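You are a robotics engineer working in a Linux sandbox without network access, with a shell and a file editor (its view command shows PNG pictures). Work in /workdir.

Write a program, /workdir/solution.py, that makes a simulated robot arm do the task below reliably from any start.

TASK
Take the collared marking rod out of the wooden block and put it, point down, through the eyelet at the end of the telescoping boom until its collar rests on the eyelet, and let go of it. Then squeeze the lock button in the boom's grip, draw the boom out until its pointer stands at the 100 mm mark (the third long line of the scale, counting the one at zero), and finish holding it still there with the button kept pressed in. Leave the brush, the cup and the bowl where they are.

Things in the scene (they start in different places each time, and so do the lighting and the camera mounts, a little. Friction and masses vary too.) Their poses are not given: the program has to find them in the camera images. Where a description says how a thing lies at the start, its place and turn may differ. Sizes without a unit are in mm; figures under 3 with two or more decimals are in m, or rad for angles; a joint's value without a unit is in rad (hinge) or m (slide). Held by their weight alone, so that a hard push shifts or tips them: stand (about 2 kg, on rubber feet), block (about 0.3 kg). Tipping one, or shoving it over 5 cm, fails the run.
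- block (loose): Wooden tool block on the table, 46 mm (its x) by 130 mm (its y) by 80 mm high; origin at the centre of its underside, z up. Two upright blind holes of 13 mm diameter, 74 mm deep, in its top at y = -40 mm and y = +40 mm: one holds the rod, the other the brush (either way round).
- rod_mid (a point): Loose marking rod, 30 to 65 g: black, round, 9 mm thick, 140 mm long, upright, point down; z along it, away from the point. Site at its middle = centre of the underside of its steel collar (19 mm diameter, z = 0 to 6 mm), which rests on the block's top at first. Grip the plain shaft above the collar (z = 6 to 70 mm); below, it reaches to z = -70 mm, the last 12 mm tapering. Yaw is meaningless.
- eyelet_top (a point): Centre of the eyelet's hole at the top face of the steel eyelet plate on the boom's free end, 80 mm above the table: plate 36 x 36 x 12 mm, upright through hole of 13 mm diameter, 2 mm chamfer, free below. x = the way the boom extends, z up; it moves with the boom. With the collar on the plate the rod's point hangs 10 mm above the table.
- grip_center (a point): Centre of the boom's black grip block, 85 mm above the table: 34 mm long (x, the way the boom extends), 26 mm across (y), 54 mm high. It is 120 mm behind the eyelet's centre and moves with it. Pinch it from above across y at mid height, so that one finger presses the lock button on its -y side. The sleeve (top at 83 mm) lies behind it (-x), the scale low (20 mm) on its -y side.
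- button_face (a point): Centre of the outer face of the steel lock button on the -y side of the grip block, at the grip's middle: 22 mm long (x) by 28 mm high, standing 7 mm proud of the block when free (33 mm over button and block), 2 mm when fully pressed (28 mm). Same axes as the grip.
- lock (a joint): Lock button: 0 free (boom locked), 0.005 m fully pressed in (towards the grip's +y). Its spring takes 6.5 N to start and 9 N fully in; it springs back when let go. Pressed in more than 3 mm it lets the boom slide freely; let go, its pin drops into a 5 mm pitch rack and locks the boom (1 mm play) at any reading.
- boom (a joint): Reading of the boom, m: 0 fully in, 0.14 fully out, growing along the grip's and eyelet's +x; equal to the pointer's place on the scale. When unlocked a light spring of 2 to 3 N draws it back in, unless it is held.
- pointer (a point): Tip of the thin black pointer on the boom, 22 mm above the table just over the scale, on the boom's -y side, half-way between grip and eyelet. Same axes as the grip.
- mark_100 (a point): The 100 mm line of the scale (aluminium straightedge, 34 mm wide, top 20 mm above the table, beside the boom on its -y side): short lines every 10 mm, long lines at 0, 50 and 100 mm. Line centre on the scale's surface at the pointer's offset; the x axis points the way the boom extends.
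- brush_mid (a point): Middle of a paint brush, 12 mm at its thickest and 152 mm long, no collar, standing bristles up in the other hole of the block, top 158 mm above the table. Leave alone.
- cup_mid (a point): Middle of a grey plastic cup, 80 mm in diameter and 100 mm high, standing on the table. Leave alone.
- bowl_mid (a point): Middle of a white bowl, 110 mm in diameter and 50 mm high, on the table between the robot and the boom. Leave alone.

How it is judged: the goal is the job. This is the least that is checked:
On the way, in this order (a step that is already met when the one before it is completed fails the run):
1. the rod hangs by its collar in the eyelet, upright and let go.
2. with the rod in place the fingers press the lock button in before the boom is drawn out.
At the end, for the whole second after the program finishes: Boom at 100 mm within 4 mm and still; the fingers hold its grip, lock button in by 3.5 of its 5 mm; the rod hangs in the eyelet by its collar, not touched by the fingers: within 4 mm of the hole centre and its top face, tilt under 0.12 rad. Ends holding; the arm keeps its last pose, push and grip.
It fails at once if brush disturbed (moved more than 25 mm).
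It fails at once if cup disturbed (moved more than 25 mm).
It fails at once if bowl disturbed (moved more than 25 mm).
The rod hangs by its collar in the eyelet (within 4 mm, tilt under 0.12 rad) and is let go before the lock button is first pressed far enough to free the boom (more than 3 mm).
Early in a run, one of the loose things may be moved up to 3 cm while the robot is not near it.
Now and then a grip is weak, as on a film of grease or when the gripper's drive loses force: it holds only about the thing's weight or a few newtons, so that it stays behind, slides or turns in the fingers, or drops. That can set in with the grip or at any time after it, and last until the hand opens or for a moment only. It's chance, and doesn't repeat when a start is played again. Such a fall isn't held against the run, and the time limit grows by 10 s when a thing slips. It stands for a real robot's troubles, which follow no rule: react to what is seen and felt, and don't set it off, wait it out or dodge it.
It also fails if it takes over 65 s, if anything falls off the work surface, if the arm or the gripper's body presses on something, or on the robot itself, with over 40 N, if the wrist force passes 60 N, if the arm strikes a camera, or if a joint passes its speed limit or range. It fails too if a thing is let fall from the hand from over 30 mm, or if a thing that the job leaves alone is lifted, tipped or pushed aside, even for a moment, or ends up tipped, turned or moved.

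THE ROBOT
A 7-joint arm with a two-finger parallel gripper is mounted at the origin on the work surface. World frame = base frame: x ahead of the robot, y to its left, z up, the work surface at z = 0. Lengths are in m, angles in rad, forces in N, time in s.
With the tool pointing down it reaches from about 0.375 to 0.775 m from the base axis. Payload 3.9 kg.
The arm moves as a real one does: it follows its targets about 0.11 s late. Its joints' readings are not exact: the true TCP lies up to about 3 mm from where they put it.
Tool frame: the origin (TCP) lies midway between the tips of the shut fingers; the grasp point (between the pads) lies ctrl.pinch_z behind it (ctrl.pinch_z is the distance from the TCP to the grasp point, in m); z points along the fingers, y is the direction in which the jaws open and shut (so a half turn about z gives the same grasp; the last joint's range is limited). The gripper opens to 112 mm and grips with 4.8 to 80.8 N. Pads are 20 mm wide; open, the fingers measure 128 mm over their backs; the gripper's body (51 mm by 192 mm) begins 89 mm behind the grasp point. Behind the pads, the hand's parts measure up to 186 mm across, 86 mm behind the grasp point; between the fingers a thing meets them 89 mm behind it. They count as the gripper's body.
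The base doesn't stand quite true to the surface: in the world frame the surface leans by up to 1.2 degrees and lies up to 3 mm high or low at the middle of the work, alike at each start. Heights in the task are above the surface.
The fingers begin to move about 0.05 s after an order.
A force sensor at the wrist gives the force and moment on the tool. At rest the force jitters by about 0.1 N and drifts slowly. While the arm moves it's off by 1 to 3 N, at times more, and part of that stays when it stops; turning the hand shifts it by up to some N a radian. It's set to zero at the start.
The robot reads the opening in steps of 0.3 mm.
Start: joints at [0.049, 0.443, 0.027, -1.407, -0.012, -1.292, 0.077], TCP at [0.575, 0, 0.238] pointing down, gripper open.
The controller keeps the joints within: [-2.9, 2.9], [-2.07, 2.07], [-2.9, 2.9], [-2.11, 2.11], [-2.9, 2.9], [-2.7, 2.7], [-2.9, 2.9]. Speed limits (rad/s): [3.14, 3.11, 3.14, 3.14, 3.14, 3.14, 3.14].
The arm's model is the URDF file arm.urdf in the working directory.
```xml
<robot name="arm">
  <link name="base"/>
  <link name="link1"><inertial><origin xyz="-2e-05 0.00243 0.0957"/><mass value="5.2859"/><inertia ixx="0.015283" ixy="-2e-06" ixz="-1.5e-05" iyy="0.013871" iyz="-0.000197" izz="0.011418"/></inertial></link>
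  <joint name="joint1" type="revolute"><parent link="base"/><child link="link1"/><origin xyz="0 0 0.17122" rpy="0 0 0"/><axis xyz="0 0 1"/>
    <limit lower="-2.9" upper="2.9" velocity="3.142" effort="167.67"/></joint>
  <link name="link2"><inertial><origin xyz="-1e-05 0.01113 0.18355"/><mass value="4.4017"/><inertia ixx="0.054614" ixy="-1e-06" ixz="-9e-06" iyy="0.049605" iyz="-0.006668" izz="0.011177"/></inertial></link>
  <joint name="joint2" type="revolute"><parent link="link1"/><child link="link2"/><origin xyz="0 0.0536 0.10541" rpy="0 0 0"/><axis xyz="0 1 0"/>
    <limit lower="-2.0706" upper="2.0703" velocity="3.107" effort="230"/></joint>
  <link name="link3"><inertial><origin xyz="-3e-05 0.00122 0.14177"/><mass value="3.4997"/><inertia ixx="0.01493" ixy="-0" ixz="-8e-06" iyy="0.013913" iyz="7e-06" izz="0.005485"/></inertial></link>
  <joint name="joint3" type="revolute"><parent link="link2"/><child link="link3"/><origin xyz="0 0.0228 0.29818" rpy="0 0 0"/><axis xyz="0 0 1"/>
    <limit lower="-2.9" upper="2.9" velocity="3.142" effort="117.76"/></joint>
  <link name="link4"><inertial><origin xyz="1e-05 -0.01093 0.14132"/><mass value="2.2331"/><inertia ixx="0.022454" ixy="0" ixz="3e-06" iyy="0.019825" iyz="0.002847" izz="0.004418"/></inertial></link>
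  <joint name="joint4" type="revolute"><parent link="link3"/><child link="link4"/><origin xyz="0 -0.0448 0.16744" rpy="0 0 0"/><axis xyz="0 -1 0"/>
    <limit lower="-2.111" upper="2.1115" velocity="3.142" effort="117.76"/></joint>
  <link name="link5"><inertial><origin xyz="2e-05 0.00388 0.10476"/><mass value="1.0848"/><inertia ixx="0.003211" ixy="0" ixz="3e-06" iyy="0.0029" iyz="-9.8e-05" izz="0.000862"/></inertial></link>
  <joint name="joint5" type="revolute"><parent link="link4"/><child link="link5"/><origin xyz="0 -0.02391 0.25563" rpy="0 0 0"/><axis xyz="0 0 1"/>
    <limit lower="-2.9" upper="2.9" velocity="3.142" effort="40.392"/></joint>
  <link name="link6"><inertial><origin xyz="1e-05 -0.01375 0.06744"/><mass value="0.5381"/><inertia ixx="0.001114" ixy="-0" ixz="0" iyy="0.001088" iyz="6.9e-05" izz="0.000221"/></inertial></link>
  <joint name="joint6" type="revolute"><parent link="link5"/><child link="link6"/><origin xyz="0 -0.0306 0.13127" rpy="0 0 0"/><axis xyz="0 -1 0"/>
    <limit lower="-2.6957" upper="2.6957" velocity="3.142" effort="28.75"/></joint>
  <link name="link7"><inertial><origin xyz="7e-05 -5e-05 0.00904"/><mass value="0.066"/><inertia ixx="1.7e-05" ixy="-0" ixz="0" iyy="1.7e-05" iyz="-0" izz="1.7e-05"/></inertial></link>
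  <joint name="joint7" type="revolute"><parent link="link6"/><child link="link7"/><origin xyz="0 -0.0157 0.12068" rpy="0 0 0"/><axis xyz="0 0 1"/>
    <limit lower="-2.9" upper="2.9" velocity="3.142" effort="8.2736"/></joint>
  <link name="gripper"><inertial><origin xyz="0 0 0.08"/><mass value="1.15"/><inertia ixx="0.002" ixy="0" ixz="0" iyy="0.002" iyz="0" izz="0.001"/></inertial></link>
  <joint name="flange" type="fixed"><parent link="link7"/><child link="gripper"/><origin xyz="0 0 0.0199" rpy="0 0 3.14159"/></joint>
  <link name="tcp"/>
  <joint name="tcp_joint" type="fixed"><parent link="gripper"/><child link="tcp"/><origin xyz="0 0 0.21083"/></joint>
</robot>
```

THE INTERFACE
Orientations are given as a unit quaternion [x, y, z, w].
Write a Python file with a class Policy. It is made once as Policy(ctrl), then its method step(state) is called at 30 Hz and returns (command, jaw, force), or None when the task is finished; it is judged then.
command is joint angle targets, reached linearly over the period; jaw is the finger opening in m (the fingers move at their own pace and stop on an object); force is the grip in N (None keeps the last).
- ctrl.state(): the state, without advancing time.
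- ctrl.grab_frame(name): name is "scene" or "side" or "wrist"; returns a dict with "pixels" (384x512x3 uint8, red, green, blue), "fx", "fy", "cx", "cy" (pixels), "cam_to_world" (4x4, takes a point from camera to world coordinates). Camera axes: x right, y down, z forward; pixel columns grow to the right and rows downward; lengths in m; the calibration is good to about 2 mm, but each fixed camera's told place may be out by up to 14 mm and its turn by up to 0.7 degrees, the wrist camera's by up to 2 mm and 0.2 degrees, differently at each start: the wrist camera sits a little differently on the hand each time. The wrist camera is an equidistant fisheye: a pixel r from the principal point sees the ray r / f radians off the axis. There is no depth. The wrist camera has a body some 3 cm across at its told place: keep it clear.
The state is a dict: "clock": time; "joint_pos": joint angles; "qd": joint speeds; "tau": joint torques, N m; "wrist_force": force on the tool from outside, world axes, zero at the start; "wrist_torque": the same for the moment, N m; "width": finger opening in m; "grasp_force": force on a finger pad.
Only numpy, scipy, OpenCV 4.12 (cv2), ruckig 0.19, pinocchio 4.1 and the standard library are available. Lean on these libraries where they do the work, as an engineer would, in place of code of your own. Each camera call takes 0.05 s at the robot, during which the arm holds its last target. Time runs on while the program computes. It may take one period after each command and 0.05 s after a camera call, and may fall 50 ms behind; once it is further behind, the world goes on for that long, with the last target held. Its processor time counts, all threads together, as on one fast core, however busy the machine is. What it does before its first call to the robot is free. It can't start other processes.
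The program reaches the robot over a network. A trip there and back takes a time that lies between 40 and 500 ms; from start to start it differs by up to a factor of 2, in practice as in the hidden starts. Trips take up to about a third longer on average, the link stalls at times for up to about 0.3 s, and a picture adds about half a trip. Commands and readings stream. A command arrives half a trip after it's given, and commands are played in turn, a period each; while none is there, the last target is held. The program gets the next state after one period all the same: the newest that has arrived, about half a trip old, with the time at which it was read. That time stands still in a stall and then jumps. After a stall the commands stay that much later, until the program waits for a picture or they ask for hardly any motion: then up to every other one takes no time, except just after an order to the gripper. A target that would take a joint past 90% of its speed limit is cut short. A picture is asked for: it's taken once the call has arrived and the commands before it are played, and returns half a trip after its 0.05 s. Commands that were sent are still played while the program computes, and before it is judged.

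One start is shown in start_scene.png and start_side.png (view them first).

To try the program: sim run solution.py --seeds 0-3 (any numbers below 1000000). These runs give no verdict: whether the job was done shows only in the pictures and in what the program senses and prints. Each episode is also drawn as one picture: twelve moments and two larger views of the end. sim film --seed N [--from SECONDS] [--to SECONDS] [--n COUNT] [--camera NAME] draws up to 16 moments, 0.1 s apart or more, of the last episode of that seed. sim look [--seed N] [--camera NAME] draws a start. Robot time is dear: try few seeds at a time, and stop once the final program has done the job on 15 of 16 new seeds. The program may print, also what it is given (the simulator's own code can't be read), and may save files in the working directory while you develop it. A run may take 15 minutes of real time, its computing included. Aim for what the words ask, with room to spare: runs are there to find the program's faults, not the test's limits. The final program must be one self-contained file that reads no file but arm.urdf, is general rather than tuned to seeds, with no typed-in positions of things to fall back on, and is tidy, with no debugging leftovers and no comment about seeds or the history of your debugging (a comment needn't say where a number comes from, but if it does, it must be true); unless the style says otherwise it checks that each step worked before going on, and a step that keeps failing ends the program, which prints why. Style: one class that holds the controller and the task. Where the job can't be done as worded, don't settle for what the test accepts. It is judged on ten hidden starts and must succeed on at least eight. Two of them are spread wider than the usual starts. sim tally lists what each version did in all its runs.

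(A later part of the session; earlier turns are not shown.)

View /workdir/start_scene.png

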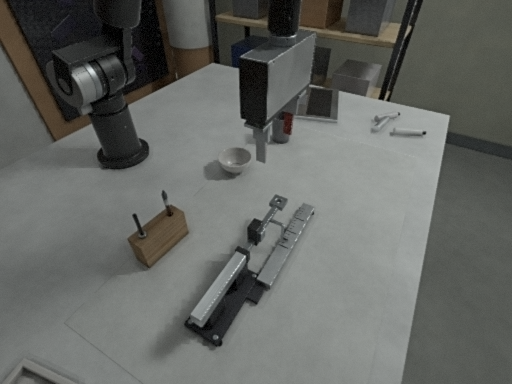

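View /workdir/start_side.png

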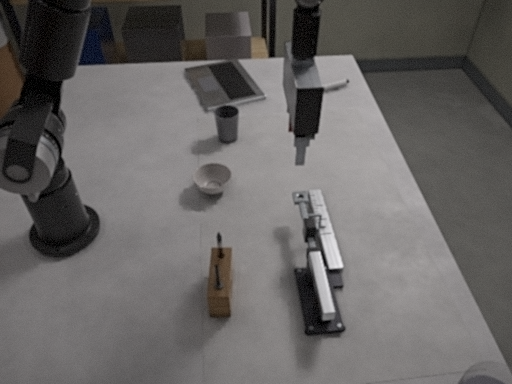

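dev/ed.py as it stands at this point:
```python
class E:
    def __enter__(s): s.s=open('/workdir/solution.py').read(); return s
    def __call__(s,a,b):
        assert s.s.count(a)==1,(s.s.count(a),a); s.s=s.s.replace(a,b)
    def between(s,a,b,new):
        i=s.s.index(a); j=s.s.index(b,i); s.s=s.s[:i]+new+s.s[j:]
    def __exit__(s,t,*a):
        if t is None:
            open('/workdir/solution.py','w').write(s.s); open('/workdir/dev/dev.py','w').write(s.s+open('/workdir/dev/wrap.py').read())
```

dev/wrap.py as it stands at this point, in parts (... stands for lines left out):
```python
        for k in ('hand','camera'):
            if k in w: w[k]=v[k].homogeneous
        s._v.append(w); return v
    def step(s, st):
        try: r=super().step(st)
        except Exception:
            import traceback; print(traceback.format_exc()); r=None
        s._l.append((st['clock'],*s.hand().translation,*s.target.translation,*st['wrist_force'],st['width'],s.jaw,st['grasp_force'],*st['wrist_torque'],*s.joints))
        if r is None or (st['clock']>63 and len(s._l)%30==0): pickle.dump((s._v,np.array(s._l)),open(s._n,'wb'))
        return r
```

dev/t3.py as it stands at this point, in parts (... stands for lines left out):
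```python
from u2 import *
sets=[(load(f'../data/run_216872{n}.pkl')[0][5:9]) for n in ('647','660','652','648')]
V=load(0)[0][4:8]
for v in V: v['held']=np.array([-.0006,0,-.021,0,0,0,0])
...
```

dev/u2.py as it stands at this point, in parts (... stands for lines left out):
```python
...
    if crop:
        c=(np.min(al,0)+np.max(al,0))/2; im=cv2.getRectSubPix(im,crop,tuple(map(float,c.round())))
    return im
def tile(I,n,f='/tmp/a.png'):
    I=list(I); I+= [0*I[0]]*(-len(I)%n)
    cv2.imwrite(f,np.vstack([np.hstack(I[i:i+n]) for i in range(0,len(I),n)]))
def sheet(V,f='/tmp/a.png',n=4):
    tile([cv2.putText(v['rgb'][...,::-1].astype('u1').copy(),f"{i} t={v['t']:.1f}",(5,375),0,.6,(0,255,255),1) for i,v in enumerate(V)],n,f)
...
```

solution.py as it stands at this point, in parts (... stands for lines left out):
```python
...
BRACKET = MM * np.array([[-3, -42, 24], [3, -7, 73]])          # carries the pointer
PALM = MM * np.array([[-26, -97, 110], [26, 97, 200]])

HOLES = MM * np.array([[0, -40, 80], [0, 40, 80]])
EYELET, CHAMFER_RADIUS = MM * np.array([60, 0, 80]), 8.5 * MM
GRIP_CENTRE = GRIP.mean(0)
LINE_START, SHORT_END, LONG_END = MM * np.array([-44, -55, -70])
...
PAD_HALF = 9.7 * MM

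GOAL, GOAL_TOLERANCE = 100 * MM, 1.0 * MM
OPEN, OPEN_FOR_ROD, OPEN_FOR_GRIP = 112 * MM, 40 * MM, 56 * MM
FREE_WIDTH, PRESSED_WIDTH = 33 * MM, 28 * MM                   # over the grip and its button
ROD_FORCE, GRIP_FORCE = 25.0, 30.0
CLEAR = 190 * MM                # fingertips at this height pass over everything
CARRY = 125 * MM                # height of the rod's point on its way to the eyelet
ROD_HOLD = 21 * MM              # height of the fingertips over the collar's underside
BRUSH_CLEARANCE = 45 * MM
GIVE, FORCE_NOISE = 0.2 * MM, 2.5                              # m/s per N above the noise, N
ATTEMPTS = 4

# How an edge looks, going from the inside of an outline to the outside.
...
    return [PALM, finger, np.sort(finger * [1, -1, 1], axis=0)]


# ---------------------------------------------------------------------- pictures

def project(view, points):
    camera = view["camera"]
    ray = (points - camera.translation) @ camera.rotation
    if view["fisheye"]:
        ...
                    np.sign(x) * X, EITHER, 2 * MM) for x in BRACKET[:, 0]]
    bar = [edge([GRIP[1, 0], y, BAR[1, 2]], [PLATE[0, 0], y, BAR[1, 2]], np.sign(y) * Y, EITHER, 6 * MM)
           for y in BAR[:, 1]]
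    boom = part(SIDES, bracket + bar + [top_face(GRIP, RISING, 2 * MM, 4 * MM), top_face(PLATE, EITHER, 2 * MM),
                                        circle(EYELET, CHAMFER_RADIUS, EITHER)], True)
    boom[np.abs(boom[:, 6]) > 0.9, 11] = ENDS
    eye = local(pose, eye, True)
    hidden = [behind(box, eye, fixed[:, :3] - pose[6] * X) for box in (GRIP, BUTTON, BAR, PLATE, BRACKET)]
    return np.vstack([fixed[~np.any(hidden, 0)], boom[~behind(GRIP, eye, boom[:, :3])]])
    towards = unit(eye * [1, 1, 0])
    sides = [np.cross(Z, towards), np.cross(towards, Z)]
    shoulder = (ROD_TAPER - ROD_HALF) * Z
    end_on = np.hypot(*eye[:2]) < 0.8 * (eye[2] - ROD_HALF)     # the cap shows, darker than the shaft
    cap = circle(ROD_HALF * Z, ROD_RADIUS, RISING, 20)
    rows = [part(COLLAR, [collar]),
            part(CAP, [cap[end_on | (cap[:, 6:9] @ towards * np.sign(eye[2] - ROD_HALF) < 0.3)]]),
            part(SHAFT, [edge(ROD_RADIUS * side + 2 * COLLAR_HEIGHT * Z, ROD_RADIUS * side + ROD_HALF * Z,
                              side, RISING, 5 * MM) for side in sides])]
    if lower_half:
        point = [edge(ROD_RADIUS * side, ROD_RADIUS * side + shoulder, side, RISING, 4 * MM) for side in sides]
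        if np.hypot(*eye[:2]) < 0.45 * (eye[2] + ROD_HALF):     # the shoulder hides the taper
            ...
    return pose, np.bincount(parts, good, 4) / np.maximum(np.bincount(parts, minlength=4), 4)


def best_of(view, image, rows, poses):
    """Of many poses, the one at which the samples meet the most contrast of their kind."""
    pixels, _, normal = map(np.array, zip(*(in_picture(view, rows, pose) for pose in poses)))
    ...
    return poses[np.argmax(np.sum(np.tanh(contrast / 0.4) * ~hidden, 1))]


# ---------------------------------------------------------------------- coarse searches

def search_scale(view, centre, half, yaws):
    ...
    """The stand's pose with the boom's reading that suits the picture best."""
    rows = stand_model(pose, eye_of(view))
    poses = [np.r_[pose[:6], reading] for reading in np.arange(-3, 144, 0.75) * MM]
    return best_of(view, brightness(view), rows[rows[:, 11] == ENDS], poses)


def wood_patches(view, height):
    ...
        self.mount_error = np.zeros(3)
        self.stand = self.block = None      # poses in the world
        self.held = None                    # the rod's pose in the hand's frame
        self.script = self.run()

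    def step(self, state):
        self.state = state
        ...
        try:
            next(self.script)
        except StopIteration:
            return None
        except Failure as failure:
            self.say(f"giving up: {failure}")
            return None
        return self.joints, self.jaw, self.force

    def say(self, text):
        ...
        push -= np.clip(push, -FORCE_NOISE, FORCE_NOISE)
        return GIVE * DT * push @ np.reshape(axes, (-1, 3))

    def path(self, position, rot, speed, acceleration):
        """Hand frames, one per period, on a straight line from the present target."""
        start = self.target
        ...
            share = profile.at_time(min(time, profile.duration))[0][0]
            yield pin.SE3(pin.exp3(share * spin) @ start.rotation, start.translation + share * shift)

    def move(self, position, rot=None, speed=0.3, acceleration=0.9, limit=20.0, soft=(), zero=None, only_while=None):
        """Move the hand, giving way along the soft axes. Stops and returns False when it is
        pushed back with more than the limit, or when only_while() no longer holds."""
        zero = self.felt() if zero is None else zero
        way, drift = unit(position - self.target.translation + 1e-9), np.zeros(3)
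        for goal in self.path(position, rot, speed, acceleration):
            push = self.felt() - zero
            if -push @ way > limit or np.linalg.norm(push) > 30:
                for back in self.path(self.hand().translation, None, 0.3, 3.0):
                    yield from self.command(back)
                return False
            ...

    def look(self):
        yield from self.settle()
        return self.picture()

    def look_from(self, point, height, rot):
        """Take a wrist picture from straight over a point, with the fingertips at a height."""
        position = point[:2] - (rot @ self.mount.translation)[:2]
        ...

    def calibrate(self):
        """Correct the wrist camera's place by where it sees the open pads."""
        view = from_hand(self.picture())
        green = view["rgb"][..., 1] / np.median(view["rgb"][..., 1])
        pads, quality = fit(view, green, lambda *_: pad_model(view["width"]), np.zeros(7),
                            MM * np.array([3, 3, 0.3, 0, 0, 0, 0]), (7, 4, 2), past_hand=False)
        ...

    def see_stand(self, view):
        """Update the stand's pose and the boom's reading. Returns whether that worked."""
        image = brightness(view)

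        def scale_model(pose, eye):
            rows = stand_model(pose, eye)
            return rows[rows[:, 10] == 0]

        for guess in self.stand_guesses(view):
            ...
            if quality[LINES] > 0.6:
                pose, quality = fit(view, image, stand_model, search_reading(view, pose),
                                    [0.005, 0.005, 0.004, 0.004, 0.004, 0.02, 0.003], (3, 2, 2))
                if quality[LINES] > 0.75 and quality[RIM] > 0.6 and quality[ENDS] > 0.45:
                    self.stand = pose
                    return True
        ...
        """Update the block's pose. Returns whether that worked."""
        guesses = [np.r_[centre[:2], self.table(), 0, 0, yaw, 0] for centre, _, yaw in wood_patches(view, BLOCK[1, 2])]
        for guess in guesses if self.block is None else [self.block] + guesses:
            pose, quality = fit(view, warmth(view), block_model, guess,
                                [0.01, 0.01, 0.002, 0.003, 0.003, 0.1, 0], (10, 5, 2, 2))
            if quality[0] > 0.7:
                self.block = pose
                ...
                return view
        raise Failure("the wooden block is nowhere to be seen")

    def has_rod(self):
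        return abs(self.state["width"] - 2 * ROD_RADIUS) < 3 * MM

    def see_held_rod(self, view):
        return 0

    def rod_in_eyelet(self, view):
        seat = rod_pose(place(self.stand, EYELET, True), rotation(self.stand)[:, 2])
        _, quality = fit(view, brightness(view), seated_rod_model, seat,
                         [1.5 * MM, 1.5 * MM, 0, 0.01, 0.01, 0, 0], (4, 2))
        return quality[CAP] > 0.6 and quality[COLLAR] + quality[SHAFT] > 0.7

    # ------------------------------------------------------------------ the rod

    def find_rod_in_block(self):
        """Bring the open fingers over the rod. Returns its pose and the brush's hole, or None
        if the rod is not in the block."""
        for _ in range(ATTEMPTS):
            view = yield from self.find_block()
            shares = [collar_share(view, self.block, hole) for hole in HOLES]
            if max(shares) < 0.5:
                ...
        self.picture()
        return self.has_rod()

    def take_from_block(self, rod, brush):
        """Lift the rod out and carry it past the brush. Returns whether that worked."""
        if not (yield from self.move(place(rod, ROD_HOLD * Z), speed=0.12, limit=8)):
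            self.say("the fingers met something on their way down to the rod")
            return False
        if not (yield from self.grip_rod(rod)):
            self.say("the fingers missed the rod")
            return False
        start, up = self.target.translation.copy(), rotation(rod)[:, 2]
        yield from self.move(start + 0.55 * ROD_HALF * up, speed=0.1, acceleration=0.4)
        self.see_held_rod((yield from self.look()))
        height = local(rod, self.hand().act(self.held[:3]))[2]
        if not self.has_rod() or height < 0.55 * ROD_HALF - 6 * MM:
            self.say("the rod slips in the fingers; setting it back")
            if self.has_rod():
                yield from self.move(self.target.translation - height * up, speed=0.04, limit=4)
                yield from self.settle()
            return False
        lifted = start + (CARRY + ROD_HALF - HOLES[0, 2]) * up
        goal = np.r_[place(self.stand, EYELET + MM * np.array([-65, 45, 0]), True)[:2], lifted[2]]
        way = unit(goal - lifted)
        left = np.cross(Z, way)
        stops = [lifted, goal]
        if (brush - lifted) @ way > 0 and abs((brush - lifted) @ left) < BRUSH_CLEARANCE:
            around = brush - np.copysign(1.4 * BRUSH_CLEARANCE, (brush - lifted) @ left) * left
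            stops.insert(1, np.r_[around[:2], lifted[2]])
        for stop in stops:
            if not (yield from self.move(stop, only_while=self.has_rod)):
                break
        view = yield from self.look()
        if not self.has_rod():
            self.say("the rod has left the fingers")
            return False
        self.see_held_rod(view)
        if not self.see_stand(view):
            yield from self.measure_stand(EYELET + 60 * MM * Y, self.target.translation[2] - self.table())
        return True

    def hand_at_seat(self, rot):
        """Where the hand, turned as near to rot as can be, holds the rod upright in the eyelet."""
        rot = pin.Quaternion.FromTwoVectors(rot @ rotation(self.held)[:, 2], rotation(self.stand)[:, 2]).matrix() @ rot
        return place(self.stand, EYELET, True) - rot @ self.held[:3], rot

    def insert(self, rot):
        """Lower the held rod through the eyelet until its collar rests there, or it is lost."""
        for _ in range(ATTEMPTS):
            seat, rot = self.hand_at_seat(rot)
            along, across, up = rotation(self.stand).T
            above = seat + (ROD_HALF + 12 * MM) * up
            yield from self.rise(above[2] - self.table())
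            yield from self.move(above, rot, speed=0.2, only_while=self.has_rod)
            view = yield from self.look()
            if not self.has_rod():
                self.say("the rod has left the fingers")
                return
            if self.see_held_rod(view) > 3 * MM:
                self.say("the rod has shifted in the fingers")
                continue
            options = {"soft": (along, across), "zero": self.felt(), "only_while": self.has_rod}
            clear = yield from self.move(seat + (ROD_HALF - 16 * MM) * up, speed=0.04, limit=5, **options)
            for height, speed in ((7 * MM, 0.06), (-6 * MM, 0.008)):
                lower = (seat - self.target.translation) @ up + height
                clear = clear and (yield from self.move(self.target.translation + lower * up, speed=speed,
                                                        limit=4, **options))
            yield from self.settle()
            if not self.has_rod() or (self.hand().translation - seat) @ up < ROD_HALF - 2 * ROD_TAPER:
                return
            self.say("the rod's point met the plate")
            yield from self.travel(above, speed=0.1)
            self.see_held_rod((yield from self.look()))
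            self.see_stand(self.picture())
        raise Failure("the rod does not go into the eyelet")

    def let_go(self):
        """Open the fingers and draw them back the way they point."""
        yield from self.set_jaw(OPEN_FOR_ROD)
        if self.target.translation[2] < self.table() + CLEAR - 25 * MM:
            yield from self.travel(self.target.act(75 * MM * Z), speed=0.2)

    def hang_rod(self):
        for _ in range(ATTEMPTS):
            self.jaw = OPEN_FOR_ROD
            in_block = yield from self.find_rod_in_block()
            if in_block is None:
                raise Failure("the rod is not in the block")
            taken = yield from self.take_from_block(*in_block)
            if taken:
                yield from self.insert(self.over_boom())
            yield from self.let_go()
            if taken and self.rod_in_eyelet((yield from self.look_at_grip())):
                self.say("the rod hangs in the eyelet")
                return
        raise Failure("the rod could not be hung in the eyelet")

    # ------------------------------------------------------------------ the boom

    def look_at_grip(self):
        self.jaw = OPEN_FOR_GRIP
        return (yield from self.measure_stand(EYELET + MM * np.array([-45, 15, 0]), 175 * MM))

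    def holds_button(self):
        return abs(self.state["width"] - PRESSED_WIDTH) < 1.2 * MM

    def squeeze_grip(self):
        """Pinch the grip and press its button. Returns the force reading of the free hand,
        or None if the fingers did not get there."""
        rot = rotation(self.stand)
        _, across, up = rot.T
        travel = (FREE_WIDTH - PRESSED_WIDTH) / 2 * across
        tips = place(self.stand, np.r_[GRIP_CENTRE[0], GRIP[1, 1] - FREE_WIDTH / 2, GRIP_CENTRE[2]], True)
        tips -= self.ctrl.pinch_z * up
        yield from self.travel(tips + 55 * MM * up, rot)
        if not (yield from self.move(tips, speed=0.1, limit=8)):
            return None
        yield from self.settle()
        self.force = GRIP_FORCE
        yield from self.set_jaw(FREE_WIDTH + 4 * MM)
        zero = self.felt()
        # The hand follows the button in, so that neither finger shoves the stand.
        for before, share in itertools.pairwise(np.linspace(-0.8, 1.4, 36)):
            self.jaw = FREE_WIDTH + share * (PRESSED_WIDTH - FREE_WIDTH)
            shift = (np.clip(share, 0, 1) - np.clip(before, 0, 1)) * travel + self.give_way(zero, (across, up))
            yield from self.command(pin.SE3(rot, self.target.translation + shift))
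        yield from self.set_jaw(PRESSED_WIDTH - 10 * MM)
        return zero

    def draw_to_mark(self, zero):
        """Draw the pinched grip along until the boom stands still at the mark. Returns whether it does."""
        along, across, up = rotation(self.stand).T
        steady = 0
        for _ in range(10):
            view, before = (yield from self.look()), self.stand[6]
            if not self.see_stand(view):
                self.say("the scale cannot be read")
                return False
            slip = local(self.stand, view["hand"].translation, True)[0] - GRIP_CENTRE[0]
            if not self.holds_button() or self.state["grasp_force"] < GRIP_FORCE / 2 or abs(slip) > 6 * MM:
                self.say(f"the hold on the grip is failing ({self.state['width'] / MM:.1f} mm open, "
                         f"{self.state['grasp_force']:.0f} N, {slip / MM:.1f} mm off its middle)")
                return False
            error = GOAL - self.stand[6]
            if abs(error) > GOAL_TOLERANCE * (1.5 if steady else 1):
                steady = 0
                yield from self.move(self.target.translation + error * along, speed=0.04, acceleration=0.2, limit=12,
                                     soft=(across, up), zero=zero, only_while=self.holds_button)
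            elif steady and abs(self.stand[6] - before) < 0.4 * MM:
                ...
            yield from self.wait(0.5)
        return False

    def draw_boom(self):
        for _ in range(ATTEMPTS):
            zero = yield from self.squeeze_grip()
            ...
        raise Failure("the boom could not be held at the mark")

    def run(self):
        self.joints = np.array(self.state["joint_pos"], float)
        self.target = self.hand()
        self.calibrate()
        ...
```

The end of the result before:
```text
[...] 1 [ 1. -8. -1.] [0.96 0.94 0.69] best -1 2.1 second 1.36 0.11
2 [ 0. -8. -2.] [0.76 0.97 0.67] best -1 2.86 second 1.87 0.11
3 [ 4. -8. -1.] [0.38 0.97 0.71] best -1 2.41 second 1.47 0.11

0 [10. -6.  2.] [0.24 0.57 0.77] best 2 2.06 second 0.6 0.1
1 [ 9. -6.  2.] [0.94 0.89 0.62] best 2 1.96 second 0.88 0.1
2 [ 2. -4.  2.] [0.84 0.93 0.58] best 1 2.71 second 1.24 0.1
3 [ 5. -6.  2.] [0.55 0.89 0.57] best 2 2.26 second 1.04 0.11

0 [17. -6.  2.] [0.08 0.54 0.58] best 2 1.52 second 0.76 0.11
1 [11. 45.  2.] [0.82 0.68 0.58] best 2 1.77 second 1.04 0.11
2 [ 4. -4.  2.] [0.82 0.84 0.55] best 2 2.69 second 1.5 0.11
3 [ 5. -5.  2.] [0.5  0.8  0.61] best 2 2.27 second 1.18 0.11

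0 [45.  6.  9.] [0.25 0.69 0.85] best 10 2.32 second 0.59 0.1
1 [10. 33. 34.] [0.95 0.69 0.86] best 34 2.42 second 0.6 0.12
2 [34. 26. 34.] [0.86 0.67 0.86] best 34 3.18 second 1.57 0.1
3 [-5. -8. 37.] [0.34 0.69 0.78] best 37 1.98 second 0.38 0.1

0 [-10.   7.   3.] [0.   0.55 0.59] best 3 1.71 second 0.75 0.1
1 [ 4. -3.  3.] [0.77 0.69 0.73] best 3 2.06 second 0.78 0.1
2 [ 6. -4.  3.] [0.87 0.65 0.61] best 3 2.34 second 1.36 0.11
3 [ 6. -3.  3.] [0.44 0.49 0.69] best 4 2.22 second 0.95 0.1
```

```bash
cd /workdir/dev; python - <<'EOF'
from ed import E
with E() as e:
    e('''
HOLES = MM''','''
# The hand's outline for keeping clear of things, less the fingers' lower halves and the camera.
HAND_BULK = MM * np.array([[[-12, -42, 55], [12, 42, 97]], [[-27, -97, 97], [27, 97, 200]],
                           [[-50, -50, 200], [50, 50, 380]]])
VESSELS = MM * np.array([[55, 50], [40, 100]])                 # radius and height of the bowl and the cup

HOLES = MM''')
    e('''ROD_FORCE, GRIP_FORCE = 25.0, 30.0
''','''ROD_FORCE, GRIP_FORCE, FIRMEST = 25.0, 30.0, 60.0
''')
    e('''CARRY = 125 * MM ''','''HIGH = 290 * MM                 # and at this one the hand can be swung round with the rod in it
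CARRY = 130 * MM ''')
    e('''GIVE, FORCE_NOISE = 0.2 * MM, 2.5                              # m/s per N above the noise, N
''','''GIVE, FORCE_NOISE = 0.2 * MM, 4.0                              # m/s per N above the noise, N
STEADYING = (8.0, 18.0)         # downward push, in N, that keeps the stand on its feet during the draw
DRAW_SPEED, DRAW_STAGE = 30 * MM, 45 * MM
''')
    e('''

# ---------------------------------------------------------------------- pictures
''','''

def box_points(box, step=12 * MM):
    ticks = [np.linspace(low, high, int((high - low) / step) + 2) for low, high in box.T]
    return np.stack(np.meshgrid(*ticks), -1).reshape(-1, 3)


def inside(box, points, margin):
    return np.all((points > box[0] - margin) & (points < box[1] + margin), -1)


# ---------------------------------------------------------------------- pictures
''')
    e.between("    boom = part(SIDES, bracket","    eye = local(pose, eye, True)",'''    boom = part(SIDES, bracket + bar + [top_face(GRIP, RISING, 2 * MM, 4 * MM), top_face(PLATE, EITHER, 2 * MM)], True)
    boom[np.abs(boom[:, 6]) > 0.9, 11] = ENDS
    boom = np.vstack([boom, part(SIDES, [circle(EYELET, CHAMFER_RADIUS, EITHER)], True)])
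''')
    e.between("    end_on = np.hypot","            part(SHAFT",'''    cap = circle(ROD_HALF * Z, ROD_RADIUS, RISING, 20)
    if np.hypot(*eye[:2]) > 0.9 * (eye[2] - ROD_HALF):          # seen end on, all its rim shows against the shaft
        cap = cap[cap[:, 6:9] @ towards * np.copysign(1, eye[2] - ROD_HALF) < -0.3]
        cap[:, 6:9] = Z
    rows = [part(COLLAR, [collar]), part(CAP, [cap]),
''')
    e.between("def best_of","# ---------------------------------------------------------------------- coarse",'''def contrasts(view, rows, poses):
    """For each of many poses and each part of a model, how much contrast of their kind its
    samples meet in the picture: 1 at most."""
    image = cv2.GaussianBlur(brightness(view), (0, 0), 0.7)
    pixels, _, normal = map(np.array, zip(*(in_picture(view, rows, pose) for pose in poses)))
    within, without = (sample(image, pixels + side * normal) for side in (-1.5, 1.5))
    contrast = np.log((without + 0.1) / (within + 0.1))
    contrast = np.tanh(np.where(rows[:, 9] == EITHER, np.abs(contrast), contrast) / 0.3)
    points = np.array([place(pose, rows[:, :3], rows[:, 10]) for pose in poses])
    shown = np.isfinite(contrast) & ~hidden_by_hand(view, points)
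    parts = (rows[:, 11:] == np.arange(4)).astype(float)
    return np.where(shown, contrast, 0) @ parts / np.maximum(shown @ parts, np.maximum(0.6 * parts.sum(0), 1))


''')
    e('''    return best_of(view, brightness(view), rows[rows[:, 11] == ENDS], poses)
''','''    return poses[np.argmax(contrasts(view, rows[rows[:, 11] == ENDS], poses)[:, ENDS])]


def search_held_rod(view, rod, slides, swings=(0.0,)):
    """The rod's pose in the hand, tried slid down along itself and swung about the jaws' axis.
    Without swings its point is not looked at. The pose stays as it is unless another is clearly better."""
    view, axis = from_hand(view), rotation(rod)[:, 2]
    rows = rod_model(rod, eye_of(view))
    rows = rows[np.abs(rows[:, 5]) < 0.99]                      # edges along the rod say nothing of a slide
    pinch = rod[:3] - (rod[:3] @ axis) * axis
    poses = [rod]
    for slide, swing in itertools.product(slides, swings):
        rot = pin.exp3(swing * Y)
        poses.append(rod_pose(pinch + rot @ (rod[:3] - slide * axis - pinch), rot @ axis))
    scores = contrasts(view, rows, poses) @ [2 * (len(swings) > 1), 1, 0, 2]
    scores[0] += 0.5 if len(swings) > 1 else 0.15
    return poses[np.argmax(scores)]


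def search_lying_rod(view, table, blocked):
    """The pose of the best dark bar of the rod's size on the table, or None if that is not the rod.
    blocked(eye, points) tells which points lie behind other things."""
    step, image = 2 * MM, brightness(view)
    grid = plane_grid(np.r_[eye_of(view)[:2], table + COLLAR_RADIUS], 0.3, step)
    flat = sample(image, project(view, grid))
    unseen = np.isnan(flat) | hidden_by_hand(view, grid) | blocked(eye_of(view), grid)
    flat, size = np.where(unseen, 0.75, np.minimum(flat, 1)).astype(np.float32), len(flat)
    bars = []
    for degrees in range(0, 180, 3):
        warp = cv2.getRotationMatrix2D(((size - 1) / 2,) * 2, degrees, 1)
        strips = cv2.blur(cv2.warpAffine(flat, warp, (size, size), borderValue=0.75), (1, 3))
        darker = np.minimum(np.roll(strips, 5, 0), np.roll(strips, -5, 0)) - strips
        _, score, _, at = cv2.minMaxLoc(cv2.blur(darker, (round(2 * ROD_HALF / step), 1)))
        middle = grid[0, 0] + step * np.r_[cv2.invertAffineTransform(warp) @ [*at, 1], 0]
        bars.append((score, middle, turn(np.radians(degrees)) @ X))
    _, middle, axis = max(bars, key=lambda bar: bar[0])
    fits = []
    for way in (axis, -axis):
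        poses = [rod_pose(middle + shift * way, way) for shift in np.arange(-15, 16) * MM]
        rows = rod_model(poses[15], eye_of(view))
        guess = poses[np.argmax(contrasts(view, rows[np.abs(rows[:, 5]) < 0.99], poses).sum(1))]
        rod, quality = fit(view, image, rod_model, guess, [3 * MM, 3 * MM, 0, 0.02, 0.02, 0, 0], (3, 2))
        rows = rod_model(rod, eye_of(view))
        ends = contrasts(view, rows[np.abs(rows[:, 5]) < 0.99], [rod])[0, [POINT, CAP]]
        if quality[POINT] > 0.6 and quality[SHAFT] > 0.6 and ends.min() > 0.3:
            fits.append((ends.sum(), rod_pose(rod[:3], unit(rotation(rod)[:, 2] * [1, 1, 0]))))
    return max(fits, key=lambda found: found[0])[1] if fits else None


def search_vessels(view, table):
    """(centre, radius, height) of every round rim that could be the bowl's or the cup's."""
    step, vessels = 2 * MM, []
    for radius, height in VESSELS:
        grid = plane_grid(np.r_[eye_of(view)[:2], table + height], 0.3, step)
        flat = np.clip(150 * sample(brightness(view), project(view, grid), 1), 0, 255).astype(np.uint8)
        rims = cv2.HoughCircles(flat, cv2.HOUGH_GRADIENT, 1, radius / step, param1=50, param2=18,
                                minRadius=round(radius / step) - 2, maxRadius=round(radius / step) + 2)
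        vessels += [(grid[0, 0, :2] + step * rim[:2], radius, height) for rim in ([] if rims is None else rims[0])]
    return vessels
''')
    e('''        self.script = self.run()
''','''        self.home = None                    # the joint angles at the start
        self.script = self.run()
''')
    e('''            return None
        return self.joints, self.jaw, self.force
''','''            return None
        return self.joints, self.jaw, self.force
''')
    e.between("    def path(self","    def move(self",'''    @staticmethod
    def progress(speed, acceleration):
        """Share of a move that is done after each period, for limits given in shares."""
        request, profile = InputParameter(1), Trajectory(1)
        request.current_position, request.target_position = [0.0], [1.0]
        request.max_velocity, request.max_acceleration = [speed], [acceleration]
        request.max_jerk = [7 * acceleration]
        Ruckig(1).calculate(request, profile)
        return [profile.at_time(min(time, profile.duration))[0][0]
                for time in np.arange(DT, profile.duration + DT, DT)]

    def path(self, start, position, rot, speed, acceleration):
        """Hand frames, one per period, on a straight line."""
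        shift = position - start.translation
        spin = np.zeros(3) if rot is None else pin.log3(rot @ start.rotation.T)
        length, angle = np.linalg.norm(shift) + 1e-4, np.linalg.norm(spin) + 1e-4
        for share in self.progress(min(speed / length, 1.4 / angle), min(acceleration / length, 4.0 / angle)):
            yield pin.SE3(pin.exp3(share * spin) @ start.rotation, start.translation + share * shift)

    def joints_for(self, goal, joints):
        """The joint angles that a straight move from the given ones to the goal ends with, or None."""
        start = self.forward(joints)
        shift, spin = goal.translation - start.translation, pin.log3(goal.rotation @ start.rotation.T)
        count = int(max(np.linalg.norm(shift) / 0.04, np.linalg.norm(spin) / 0.2)) + 1
        for share in np.arange(1, count + 1) / count:
            before, joints = joints, self.solve(pin.SE3(pin.exp3(share * spin) @ start.rotation,
                                                        start.translation + share * shift), joints)
            if joints is None or np.abs(joints - before).max() > 0.7:
                return None
        return joints

    def swing(self, joints):
        """Move in joint space."""
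        start, way = self.joints, np.abs(joints - self.joints).max() + 1e-4
        for share in self.progress(1.6 / way, 3.0 / way):
            self.joints = start + share * (joints - start)
            self.target = self.forward(self.joints)
            yield

''')
    e("for goal in self.path(position, rot,","for goal in self.path(self.target, position, rot,")
    e("self.path(self.hand().translation, None","self.path(self.target, self.hand().translation, None")
    e('''quality[RIM] > 0.6 and quality[ENDS] > 0.45''','''quality[RIM] > 0.5 and quality[ENDS] > 0.4''')
    e('''pose, quality = fit(view, warmth(view), block_model, guess,
                                [0.01, 0.01, 0.002,''','''pose, quality = fit(view, warmth(view), block_model, np.r_[guess[:2], self.table(), 0, 0, guess[5:]],
                                [0.01, 0.01, 0.001,''')
    e.between("    def has_rod","    def rod_in_eyelet",'''    def has_rod(self):
        """Whether the rod is between the fingers. Orders a firmer grip when the pads' force sags."""
        if self.state["grasp_force"] < ROD_FORCE / 2:
            self.force = FIRMEST
        return abs(self.state["width"] - 2 * ROD_RADIUS) < 3 * MM

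    def see_slide(self, view):
        """Update how far the rod has slid in the fingers. Returns the change."""
        before = self.held
        axis = rotation(before)[:, 2]
        room = ROD_HALF + before[:3] @ axis
        self.held = search_held_rod(view, before, np.arange(room - ROD_HALF + COLLAR_HEIGHT, room - 3 * MM, MM))
        return (before - self.held)[:3] @ axis

    def see_swing(self, view):
        """Update how far the rod has turned in the fingers; its point must be in plain view."""
        self.held = search_held_rod(view, self.held, np.arange(-8, 9, 2) * MM, np.arange(-0.24, 0.25, 0.015))

''')
    e('''        _, quality = fit(view, brightness(view), seated_rod_model, seat,
                         [1.5 * MM, 1.5 * MM, 0, 0.01, 0.01, 0, 0], (4, 2))
        return quality[CAP] > 0.6 and quality[COLLAR] + quality[SHAFT] > 0.7
''','''        image = brightness(view)
        rod, quality = fit(view, image, seated_rod_model, seat, [1.5 * MM, 1.5 * MM, 0, 0.015, 0.015, 0, 0], (5, 3, 2))
        shaft = sample(image, project(view, place(rod, np.outer(np.linspace(0.3, 1, 8), ROD_HALF * Z)))[None])[0]
        return quality[CAP] > 0.5 and shaft[-1] < 0.6 and shaft.mean() < 0.7
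''')
    e('''        self.picture()
        return self.has_rod()
''','''        if not self.has_rod():
            self.say("the fingers missed the rod")
            return False
        self.see_slide(self.picture())
        return True
''')
    e.between("    def take_from_block","    def hand_at_seat",'''    def take_from_block(self, rod, brush):
        """Lift the rod out and carry it past the brush to the eyelet. Returns the hand's
        orientation for putting it in, or None if the rod did not get there."""
        if not (yield from self.move(place(rod, ROD_HOLD * Z), speed=0.12, limit=8)):
            self.say("the fingers met something on their way down to the rod")
            return None
        if not (yield from self.grip_rod(rod)):
            return None
        start, up, lift = self.target.translation.copy(), rotation(rod)[:, 2], 0.55 * ROD_HALF
        yield from self.move(start + lift * up, speed=0.1, acceleration=0.4, only_while=self.has_rod)
        slide = self.see_slide((yield from self.look()))
        if not self.has_rod() or slide > 5 * MM or self.state["grasp_force"] < ROD_FORCE / 2:
            self.say(f"the grip on the rod is weak (it slid {slide / MM:.0f} mm); setting it back")
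            if self.has_rod():
                yield from self.move(self.target.translation - max(lift - slide - 4 * MM, 0) * up, speed=0.06, limit=5)
                yield from self.settle()
            return None
        lifted = start + (CARRY + ROD_HALF - HOLES[0, 2]) * up
        goal = np.r_[place(self.stand, EYELET + MM * np.array([-45, 45, 0]), True)[:2], lifted[2]]
        way = unit(goal - lifted)
        left = np.cross(Z, way)
        stops = [lifted, goal]
        if (brush - lifted) @ way > 0 and abs((brush - lifted) @ left) < BRUSH_CLEARANCE:
            around = brush - np.copysign(1.4 * BRUSH_CLEARANCE, (brush - lifted) @ left) * left
            stops.insert(1, np.r_[around[:2], lifted[2]])
        for stop in stops:
            if not (yield from self.move(stop, only_while=self.has_rod)):
                break
        view = yield from self.look()
        if not self.has_rod():
            self.say("the rod has left the fingers")
            return None
        if not self.see_stand(view):
            view = yield from self.measure_stand(EYELET + 60 * MM * Y, lifted[2] - self.table())
        if abs(self.see_slide(view)) > 3 * MM:
            self.say("the rod has slid in the fingers")
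            self.see_swing(view)
        return self.over_boom()

    def things(self):
        """(pose, whether it moves with the boom, box) of everything that has been located."""
        holes = [np.array([hole - 8 * MM, np.r_[hole[:2] + 8 * MM, BRUSH_TOP]]) for hole in HOLES]
        return ([(self.stand, False, box) for box in (SCALE, BASE, SLEEVE)]
                + [(self.stand, True, box) for box in (GRIP, BUTTON, BAR, PLATE, BRACKET)]
                + [(self.block, False, box) for box in (BLOCK, *holes)])

    def find_rod_on_table(self):
        """Returns the pose of the fallen rod and the vessels seen near it."""
        def blocked(eye, points):
            return np.any([behind(box, local(pose, eye, sliding), local(pose, points, sliding))
                           for pose, sliding, box in self.things()], 0)

        eyelet, block = place(self.stand, EYELET, True), self.block[:3]
        for share in (0.4, -0.4, 1.3, 0.9):
            view = yield from self.look_from(eyelet + share * (block - eyelet), HIGH - 40 * MM, self.over_boom())
            rod, vessels = search_lying_rod(view, self.table(), blocked), search_vessels(view, self.table())
            if rod is not None:
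                view = yield from self.look_from(rod[:3], CLEAR, self.over_boom())
                closer = search_lying_rod(view, self.table(), blocked)
                return rod if closer is None else closer, vessels + search_vessels(view, self.table())
        raise Failure("the rod is neither in the block nor in the eyelet, nor in sight on the table")

    def plan_pick(self, rod, vessels):
        """A leaning grasp of the lying rod from which the arm can also stand it in the eyelet.
        Returns the grasp, the joint angles high over it, and those high over the eyelet."""
        camera = self.mount.translation + 20 * MM * np.array([[-1], [1]])
        body = np.vstack([box_points(box, 15 * MM) for box in (*HAND_BULK, camera)])
        outline = np.vstack([body] + [box_points(box, 6 * MM) for box in hand_boxes(OPEN_ON_TABLE)[1:]])

        def clear(hand):
            points = outline @ hand.rotation.T + hand.translation
            height = points[:, 2] - self.table()
            points = points[height < BRUSH_TOP + 10 * MM]
            return (height[:len(body)].min() > 15 * MM
                    and not any(inside(box, local(pose, points, sliding), 4 * MM).any()
                                for pose, sliding, box in self.things())
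                    and not any(np.any((np.linalg.norm(points[:, :2] - centre, axis=1) < radius + 8 * MM)
                                       & (points[:, 2] < self.table() + top + 8 * MM))
                                for centre, radius, top in vessels))

        def joints_over(hand):
            """Joint angles high over a hand frame, if the hand can come down to it freely."""
            back = hand.act(BACK_OFF * Z)
            high = np.r_[back[:2], self.table() + HIGH]
            stations = np.vstack([np.linspace(hand.translation, back, 4), np.linspace(back, high, 6)[1:-1]])
            if not all(clear(pin.SE3(hand.rotation, station)) for station in stations):
                return None
            joints = low = self.joints_for(pin.SE3(hand.rotation, high), self.home)
            for station in (back, hand.translation):
                low = None if low is None else self.joints_for(pin.SE3(hand.rotation, station), low)
            return None if low is None or not 0.2 < -low[5] < 2.1 else joints

        def swings_clear(start, end):
            return all(self.forward(joints).translation[2] > self.table() + HIGH - 45 * MM
                       for joints in np.linspace(start, end, 10))

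        axis = rotation(rod)[:, 2]
        level = np.c_[-axis, np.cross(axis, Z), Z]
        for roll, lean, along, flip in itertools.product((0, 0.2, -0.2), (0.6, 0.45, 0.3, 0.75, 0.15),
                                                         (26 * MM, 45 * MM), (0, np.pi)):
            rot = level @ pin.exp3(roll * X) @ pin.exp3(-lean * Y) @ turn(flip)
            tips = (np.vstack(hand_boxes(OPEN_ON_TABLE)[1:]) * [1, 1, 0]) @ rot.T
            sink = COLLAR_RADIUS - np.abs(tips[:, 2]).max() - MM
            grasp = pin.SE3(rot, rod[:3] + along * axis - sink * pin.exp3(-roll * axis) @ Z)
            over_rod = joints_over(grasp)
            if over_rod is None:
                continue
            self.held = carried(grasp.inverse(), rod)
            upright = self.hand_at_seat(rot)[1]
            seats = [self.hand_at_seat(turn(yaw) @ upright) for yaw in np.radians(np.arange(0, 360, 30))]
            options = [joints_over(pin.SE3(seat_rot, seat)) for seat, seat_rot in seats]
            options = [joints for joints in options if joints is not None and swings_clear(over_rod, joints)]
            if options:
                return grasp, over_rod, min(options, key=lambda joints: np.abs(joints - over_rod).max()
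                                            + np.abs(joints - self.home).max())
        raise Failure("the rod lies where the hand cannot take it without touching something")

    def take_from_table(self):
        """Pick the fallen rod up and stand it upright over the eyelet. Returns the hand's
        orientation for putting it in, or None if the rod did not get there."""
        rod, vessels = yield from self.find_rod_on_table()
        self.say("the rod lies on the table")
        grasp, over_rod, over_eyelet = self.plan_pick(rod, vessels)
        self.jaw = OPEN_ON_TABLE
        yield from self.rise(HIGH)
        yield from self.swing(over_rod)
        yield from self.travel(grasp.act(BACK_OFF * Z))
        if not (yield from self.move(grasp.act(8 * MM * Z), speed=0.08, limit=6)):
            return None
        yield from self.move(grasp.act(-4 * MM * Z), speed=0.01, limit=3)       # until a fingertip meets the table
        if not (yield from self.grip_rod(rod)):
            return None
        yield from self.move(grasp.act(BACK_OFF * Z), speed=0.15, only_while=self.has_rod)
        yield from self.rise(HIGH)
        if self.has_rod():
            yield from self.swing(over_eyelet)
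        view = yield from self.look()
        if not self.has_rod():
            self.say("the rod has left the fingers")
            return None
        self.see_swing(view)
        return self.target.rotation.copy()

''')
    e("OPEN, OPEN_FOR_ROD, OPEN_FOR_GRIP = 112 * MM, 40 * MM, 56 * MM","OPEN, OPEN_FOR_GRIP, OPEN_FOR_ROD, OPEN_ON_TABLE = MM * np.array([112, 56, 40, 26])")
    e("BRUSH_CLEARANCE = 45 * MM\n","BRUSH_CLEARANCE = 45 * MM\nBACK_OFF = 70 * MM              # the fingers come to the rod and leave it along their length\n")
    e.between("    def insert(self","    # ------------------------------------------------------------------ the boom",'''    def lower_rod(self, height, speed, zero):
        """Lower the held rod until its collar is at a height over the eyelet, giving way sideways.
        Returns whether it got there without resistance."""
        along, across, up = rotation(self.stand).T
        drop = local(self.stand, self.target.act(self.held[:3]))[2] - EYELET[2] - height
        return (yield from self.move(self.target.translation - max(drop, 0) * up, speed=speed, limit=4,
                                     soft=(along, across), zero=zero, only_while=self.has_rod))

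    def insert(self, rot):
        """Put the held rod through the eyelet until its collar rests there, or it is lost."""
        up = rotation(self.stand)[:, 2]
        for _ in range(ATTEMPTS):
            seat, rot = self.hand_at_seat(rot)
            above = seat + (ROD_HALF + 25 * MM) * up
            yield from self.rise(above[2] - self.table())
            yield from self.move(above, rot, speed=0.2, only_while=self.has_rod)
            yield from self.settle()
            zero = self.felt()
            for height, speed, check in ((ROD_HALF - 20 * MM, 0.05, True), (8 * MM, 0.05, True), (-8 * MM, 0.01, False)):
                if check and self.has_rod():
                    self.see_slide(self.picture())
                if not (yield from self.lower_rod(height, speed, zero)):
                    break
            view = yield from self.look()
            if not self.has_rod():
                self.say("the rod has left the fingers")
                return
            self.see_slide(view)
            if local(self.stand, view["hand"].act(self.held[:3]))[2] < EYELET[2] + 12 * MM:
                return
            self.say("the rod stopped short of its seat")
            yield from self.travel(np.r_[self.target.translation[:2], above[2] + 20 * MM], speed=0.1)
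            yield from self.travel(self.target.translation + rotation(self.stand) @ [-25 * MM, 35 * MM, 0])
            view = yield from self.look()
            self.see_stand(view)
            self.see_slide(view)
            self.see_swing(view)
        raise Failure("the rod does not go into the eyelet")

    def let_go(self):
        """Open the fingers, draw them back, and bring a leaning hand upright again."""
        leaning = self.target.rotation[2, 2] < np.cos(0.14)
        yield from self.set_jaw(OPEN_ON_TABLE if leaning else OPEN_FOR_ROD)
        if self.target.translation[2] < self.table() + BRUSH_TOP:
            yield from self.travel(self.target.act(BACK_OFF * Z), speed=0.2)
        if leaning:
            yield from self.rise(HIGH)
            upright = pin.SE3(self.over_boom(), place(self.stand, GRIP_CENTRE * X + HIGH * Z, True))
            joints = self.joints_for(upright, self.home)
            yield from self.swing(self.home if joints is None else joints)

    def hang_rod(self):
        for _ in range(ATTEMPTS):
            self.jaw = OPEN_FOR_ROD
            in_block = yield from self.find_rod_in_block()
            rot = yield from self.take_from_block(*in_block) if in_block else self.take_from_table()
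            if rot is not None:
                yield from self.insert(rot)
            yield from self.let_go()
            if self.rod_in_eyelet((yield from self.look_at_grip())):
                self.say("the rod hangs in the eyelet")
                return
        raise Failure("the rod could not be hung in the eyelet")

''')
    e('''        _, across, up = rot.T
''','''        along, across, up = rot.T
''')
    e('''        yield from self.travel(tips + 55 * MM * up, rot)
''','''        # Coming in from behind takes up the joints' play in the direction of the draw.
        yield from self.travel(tips + 60 * MM * up - 12 * MM * along, rot)
''')
    e('''            shift = (np.clip(share, 0, 1) - np.clip(before, 0, 1)) * travel + self.give_way(zero, (across, up))
''','''            shift = (np.clip(share, 0, 1) - np.clip(before, 0, 1)) * travel
''')
    e.between("    def draw_to_mark","    def draw_boom",'''    def draw(self, distance, zero):
        """Slide the pinched grip along the boom. The stand is light and would come along if it
        were lifted, so the hand bears down on it, and slows or waits while that push is lacking."""
        along, across, up = rotation(self.stand).T
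        left, speed = abs(distance), 0.0
        for _ in range(round((3.0 + left / DRAW_SPEED) / DT)):
            push = self.felt() - zero
            if left < 0.05 * MM or not self.holds_button() or abs(push @ along) > 12 or np.linalg.norm(push) > 40:
                return
            bearing = push @ up
            lack = np.clip(bearing, *STEADYING) - bearing
            wanted = min(DRAW_SPEED * np.clip(bearing / (0.7 * STEADYING[0]), 0, 1), np.sqrt(0.15 * left), left / DT)
            speed = min(wanted, speed + 0.1 * DT)
            left -= speed * DT
            shift = np.sign(distance) * speed * DT * along + self.give_way(zero, across) \\
                - (2 if lack > 0 else 0.5) * GIVE * DT * np.clip(lack, -12, 12) * up
            yield from self.command(pin.SE3(self.target.rotation, self.target.translation + shift))

    def draw_to_mark(self, zero):
        """Draw the pinched grip along until the boom stands still at the mark. Returns whether it does."""
        origin, steady = self.stand[:2], False
        for _ in range(12):
            view, before = (yield from self.look()), self.stand[6]
            if not self.see_stand(view):
                self.say("the scale cannot be read")
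                return False
            slip = local(self.stand, view["hand"].translation, True)[0] - GRIP_CENTRE[0]
            if not self.holds_button() or self.state["grasp_force"] < GRIP_FORCE / 2 or abs(slip) > 7 * MM:
                self.say(f"the hold on the grip is failing ({self.state['width'] / MM:.1f} mm open, "
                         f"{self.state['grasp_force']:.0f} N, {slip / MM:.1f} mm off its middle)")
                return False
            if np.linalg.norm(self.stand[:2] - origin) > 12 * MM:
                self.say("the stand is being dragged along")
                return False
            error = GOAL - self.stand[6]
            if abs(error) > GOAL_TOLERANCE * (1.5 if steady else 1):
                steady = False
                yield from self.draw(np.clip(error, -DRAW_STAGE, DRAW_STAGE), zero)
            elif steady and abs(self.stand[6] - before) < 0.4 * MM:
                return True
            else:
                steady = True
            yield from self.wait(0.5 if steady else 0.3)
        return False

''')
    e("        self.joints = np.array(self.state","        self.home = self.joints = np.array(self.state")
s=open('wrap.py').read()
s=s.replace("*s.joints))","*s.joints,*st['joint_pos']))").replace("    def step(s, st):","""    def see_slide(s, v):
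        r=super().see_slide(v); print(f"       {s.state['clock']:.1f} slide {r*1e3:.0f}", s.held); return r
    def see_swing(s, v):
        super().see_swing(v); print('       swing', s.held)
    def step(s, st):""")
open('wrap.py','w').write(s)
with E() as e: pass
EOF
cat > t4.py <<'EOF'
from u2 import *
V,L=load('../data/run_216872648.pkl')
def P(v):
    p=_Base(None); p.stand=v['stand']; p.block=v['block']; p.held=v.get('held'); return p
for i in (5,6,7,8):
    p=P(V[i]); t=time.process_time(); print(p.see_slide(V[i]),p.held); p.see_swing(V[i]); print(p.held,time.process_time()-t)
for n in ('647','660','652','648'):
    W=load(f'../data/run_216872{n}.pkl')[0]
    p=P(W[7]); p.see_slide(W[7]); a=p.held; p.see_swing(W[7]); print(a,p.held)
    p=P(W[9]); p.see_stand(W[9]); print('in eyelet',p.rod_in_eyelet(W[9]))
    p=P(W[10]); t=time.process_time();print(p.see_stand(W[10]),time.process_time()-t)
v=V[9]; p=P(V[10]); p.mount=v['hand'].actInv(v['camera']); p.home=np.array([0.049, 0.443, 0.027, -1.407, -0.012, -1.292, 0.077])
def blocked(eye, points):
    return np.any([behind(box, local(pose, eye, sliding), local(pose, points, sliding)) for pose, sliding, box in p.things()], 0)
t=time.process_time(); rod=search_lying_rod(v,p.table(),blocked); ve=search_vessels(v,p.table()); print(rod,ve,time.process_time()-t)
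cv2.imwrite('/tmp/a.png',draw(v,[(rod_model,rod)],5,(600,800)))
t=time.process_time(); print(p.plan_pick(rod,ve),time.process_time()-t)
EOF
python t4.py
```

View /tmp/a.png

```text
Traceback (most recent call last):
  File "/workdir/dev/t4.py", line 6, in <module>
    p=P(V[i]); t=time.process_time(); print(p.see_slide(V[i]),p.held); p.see_swing(V[i]); print(p.held,time.process_time()-t)
  File "/workdir/dev/t4.py", line 4, in P
    p=_Base(None); p.stand=v['stand']; p.block=v['block']; p.held=v.get('held'); return p
      ^^^^^
NameError: name '_Base' is not defined
```

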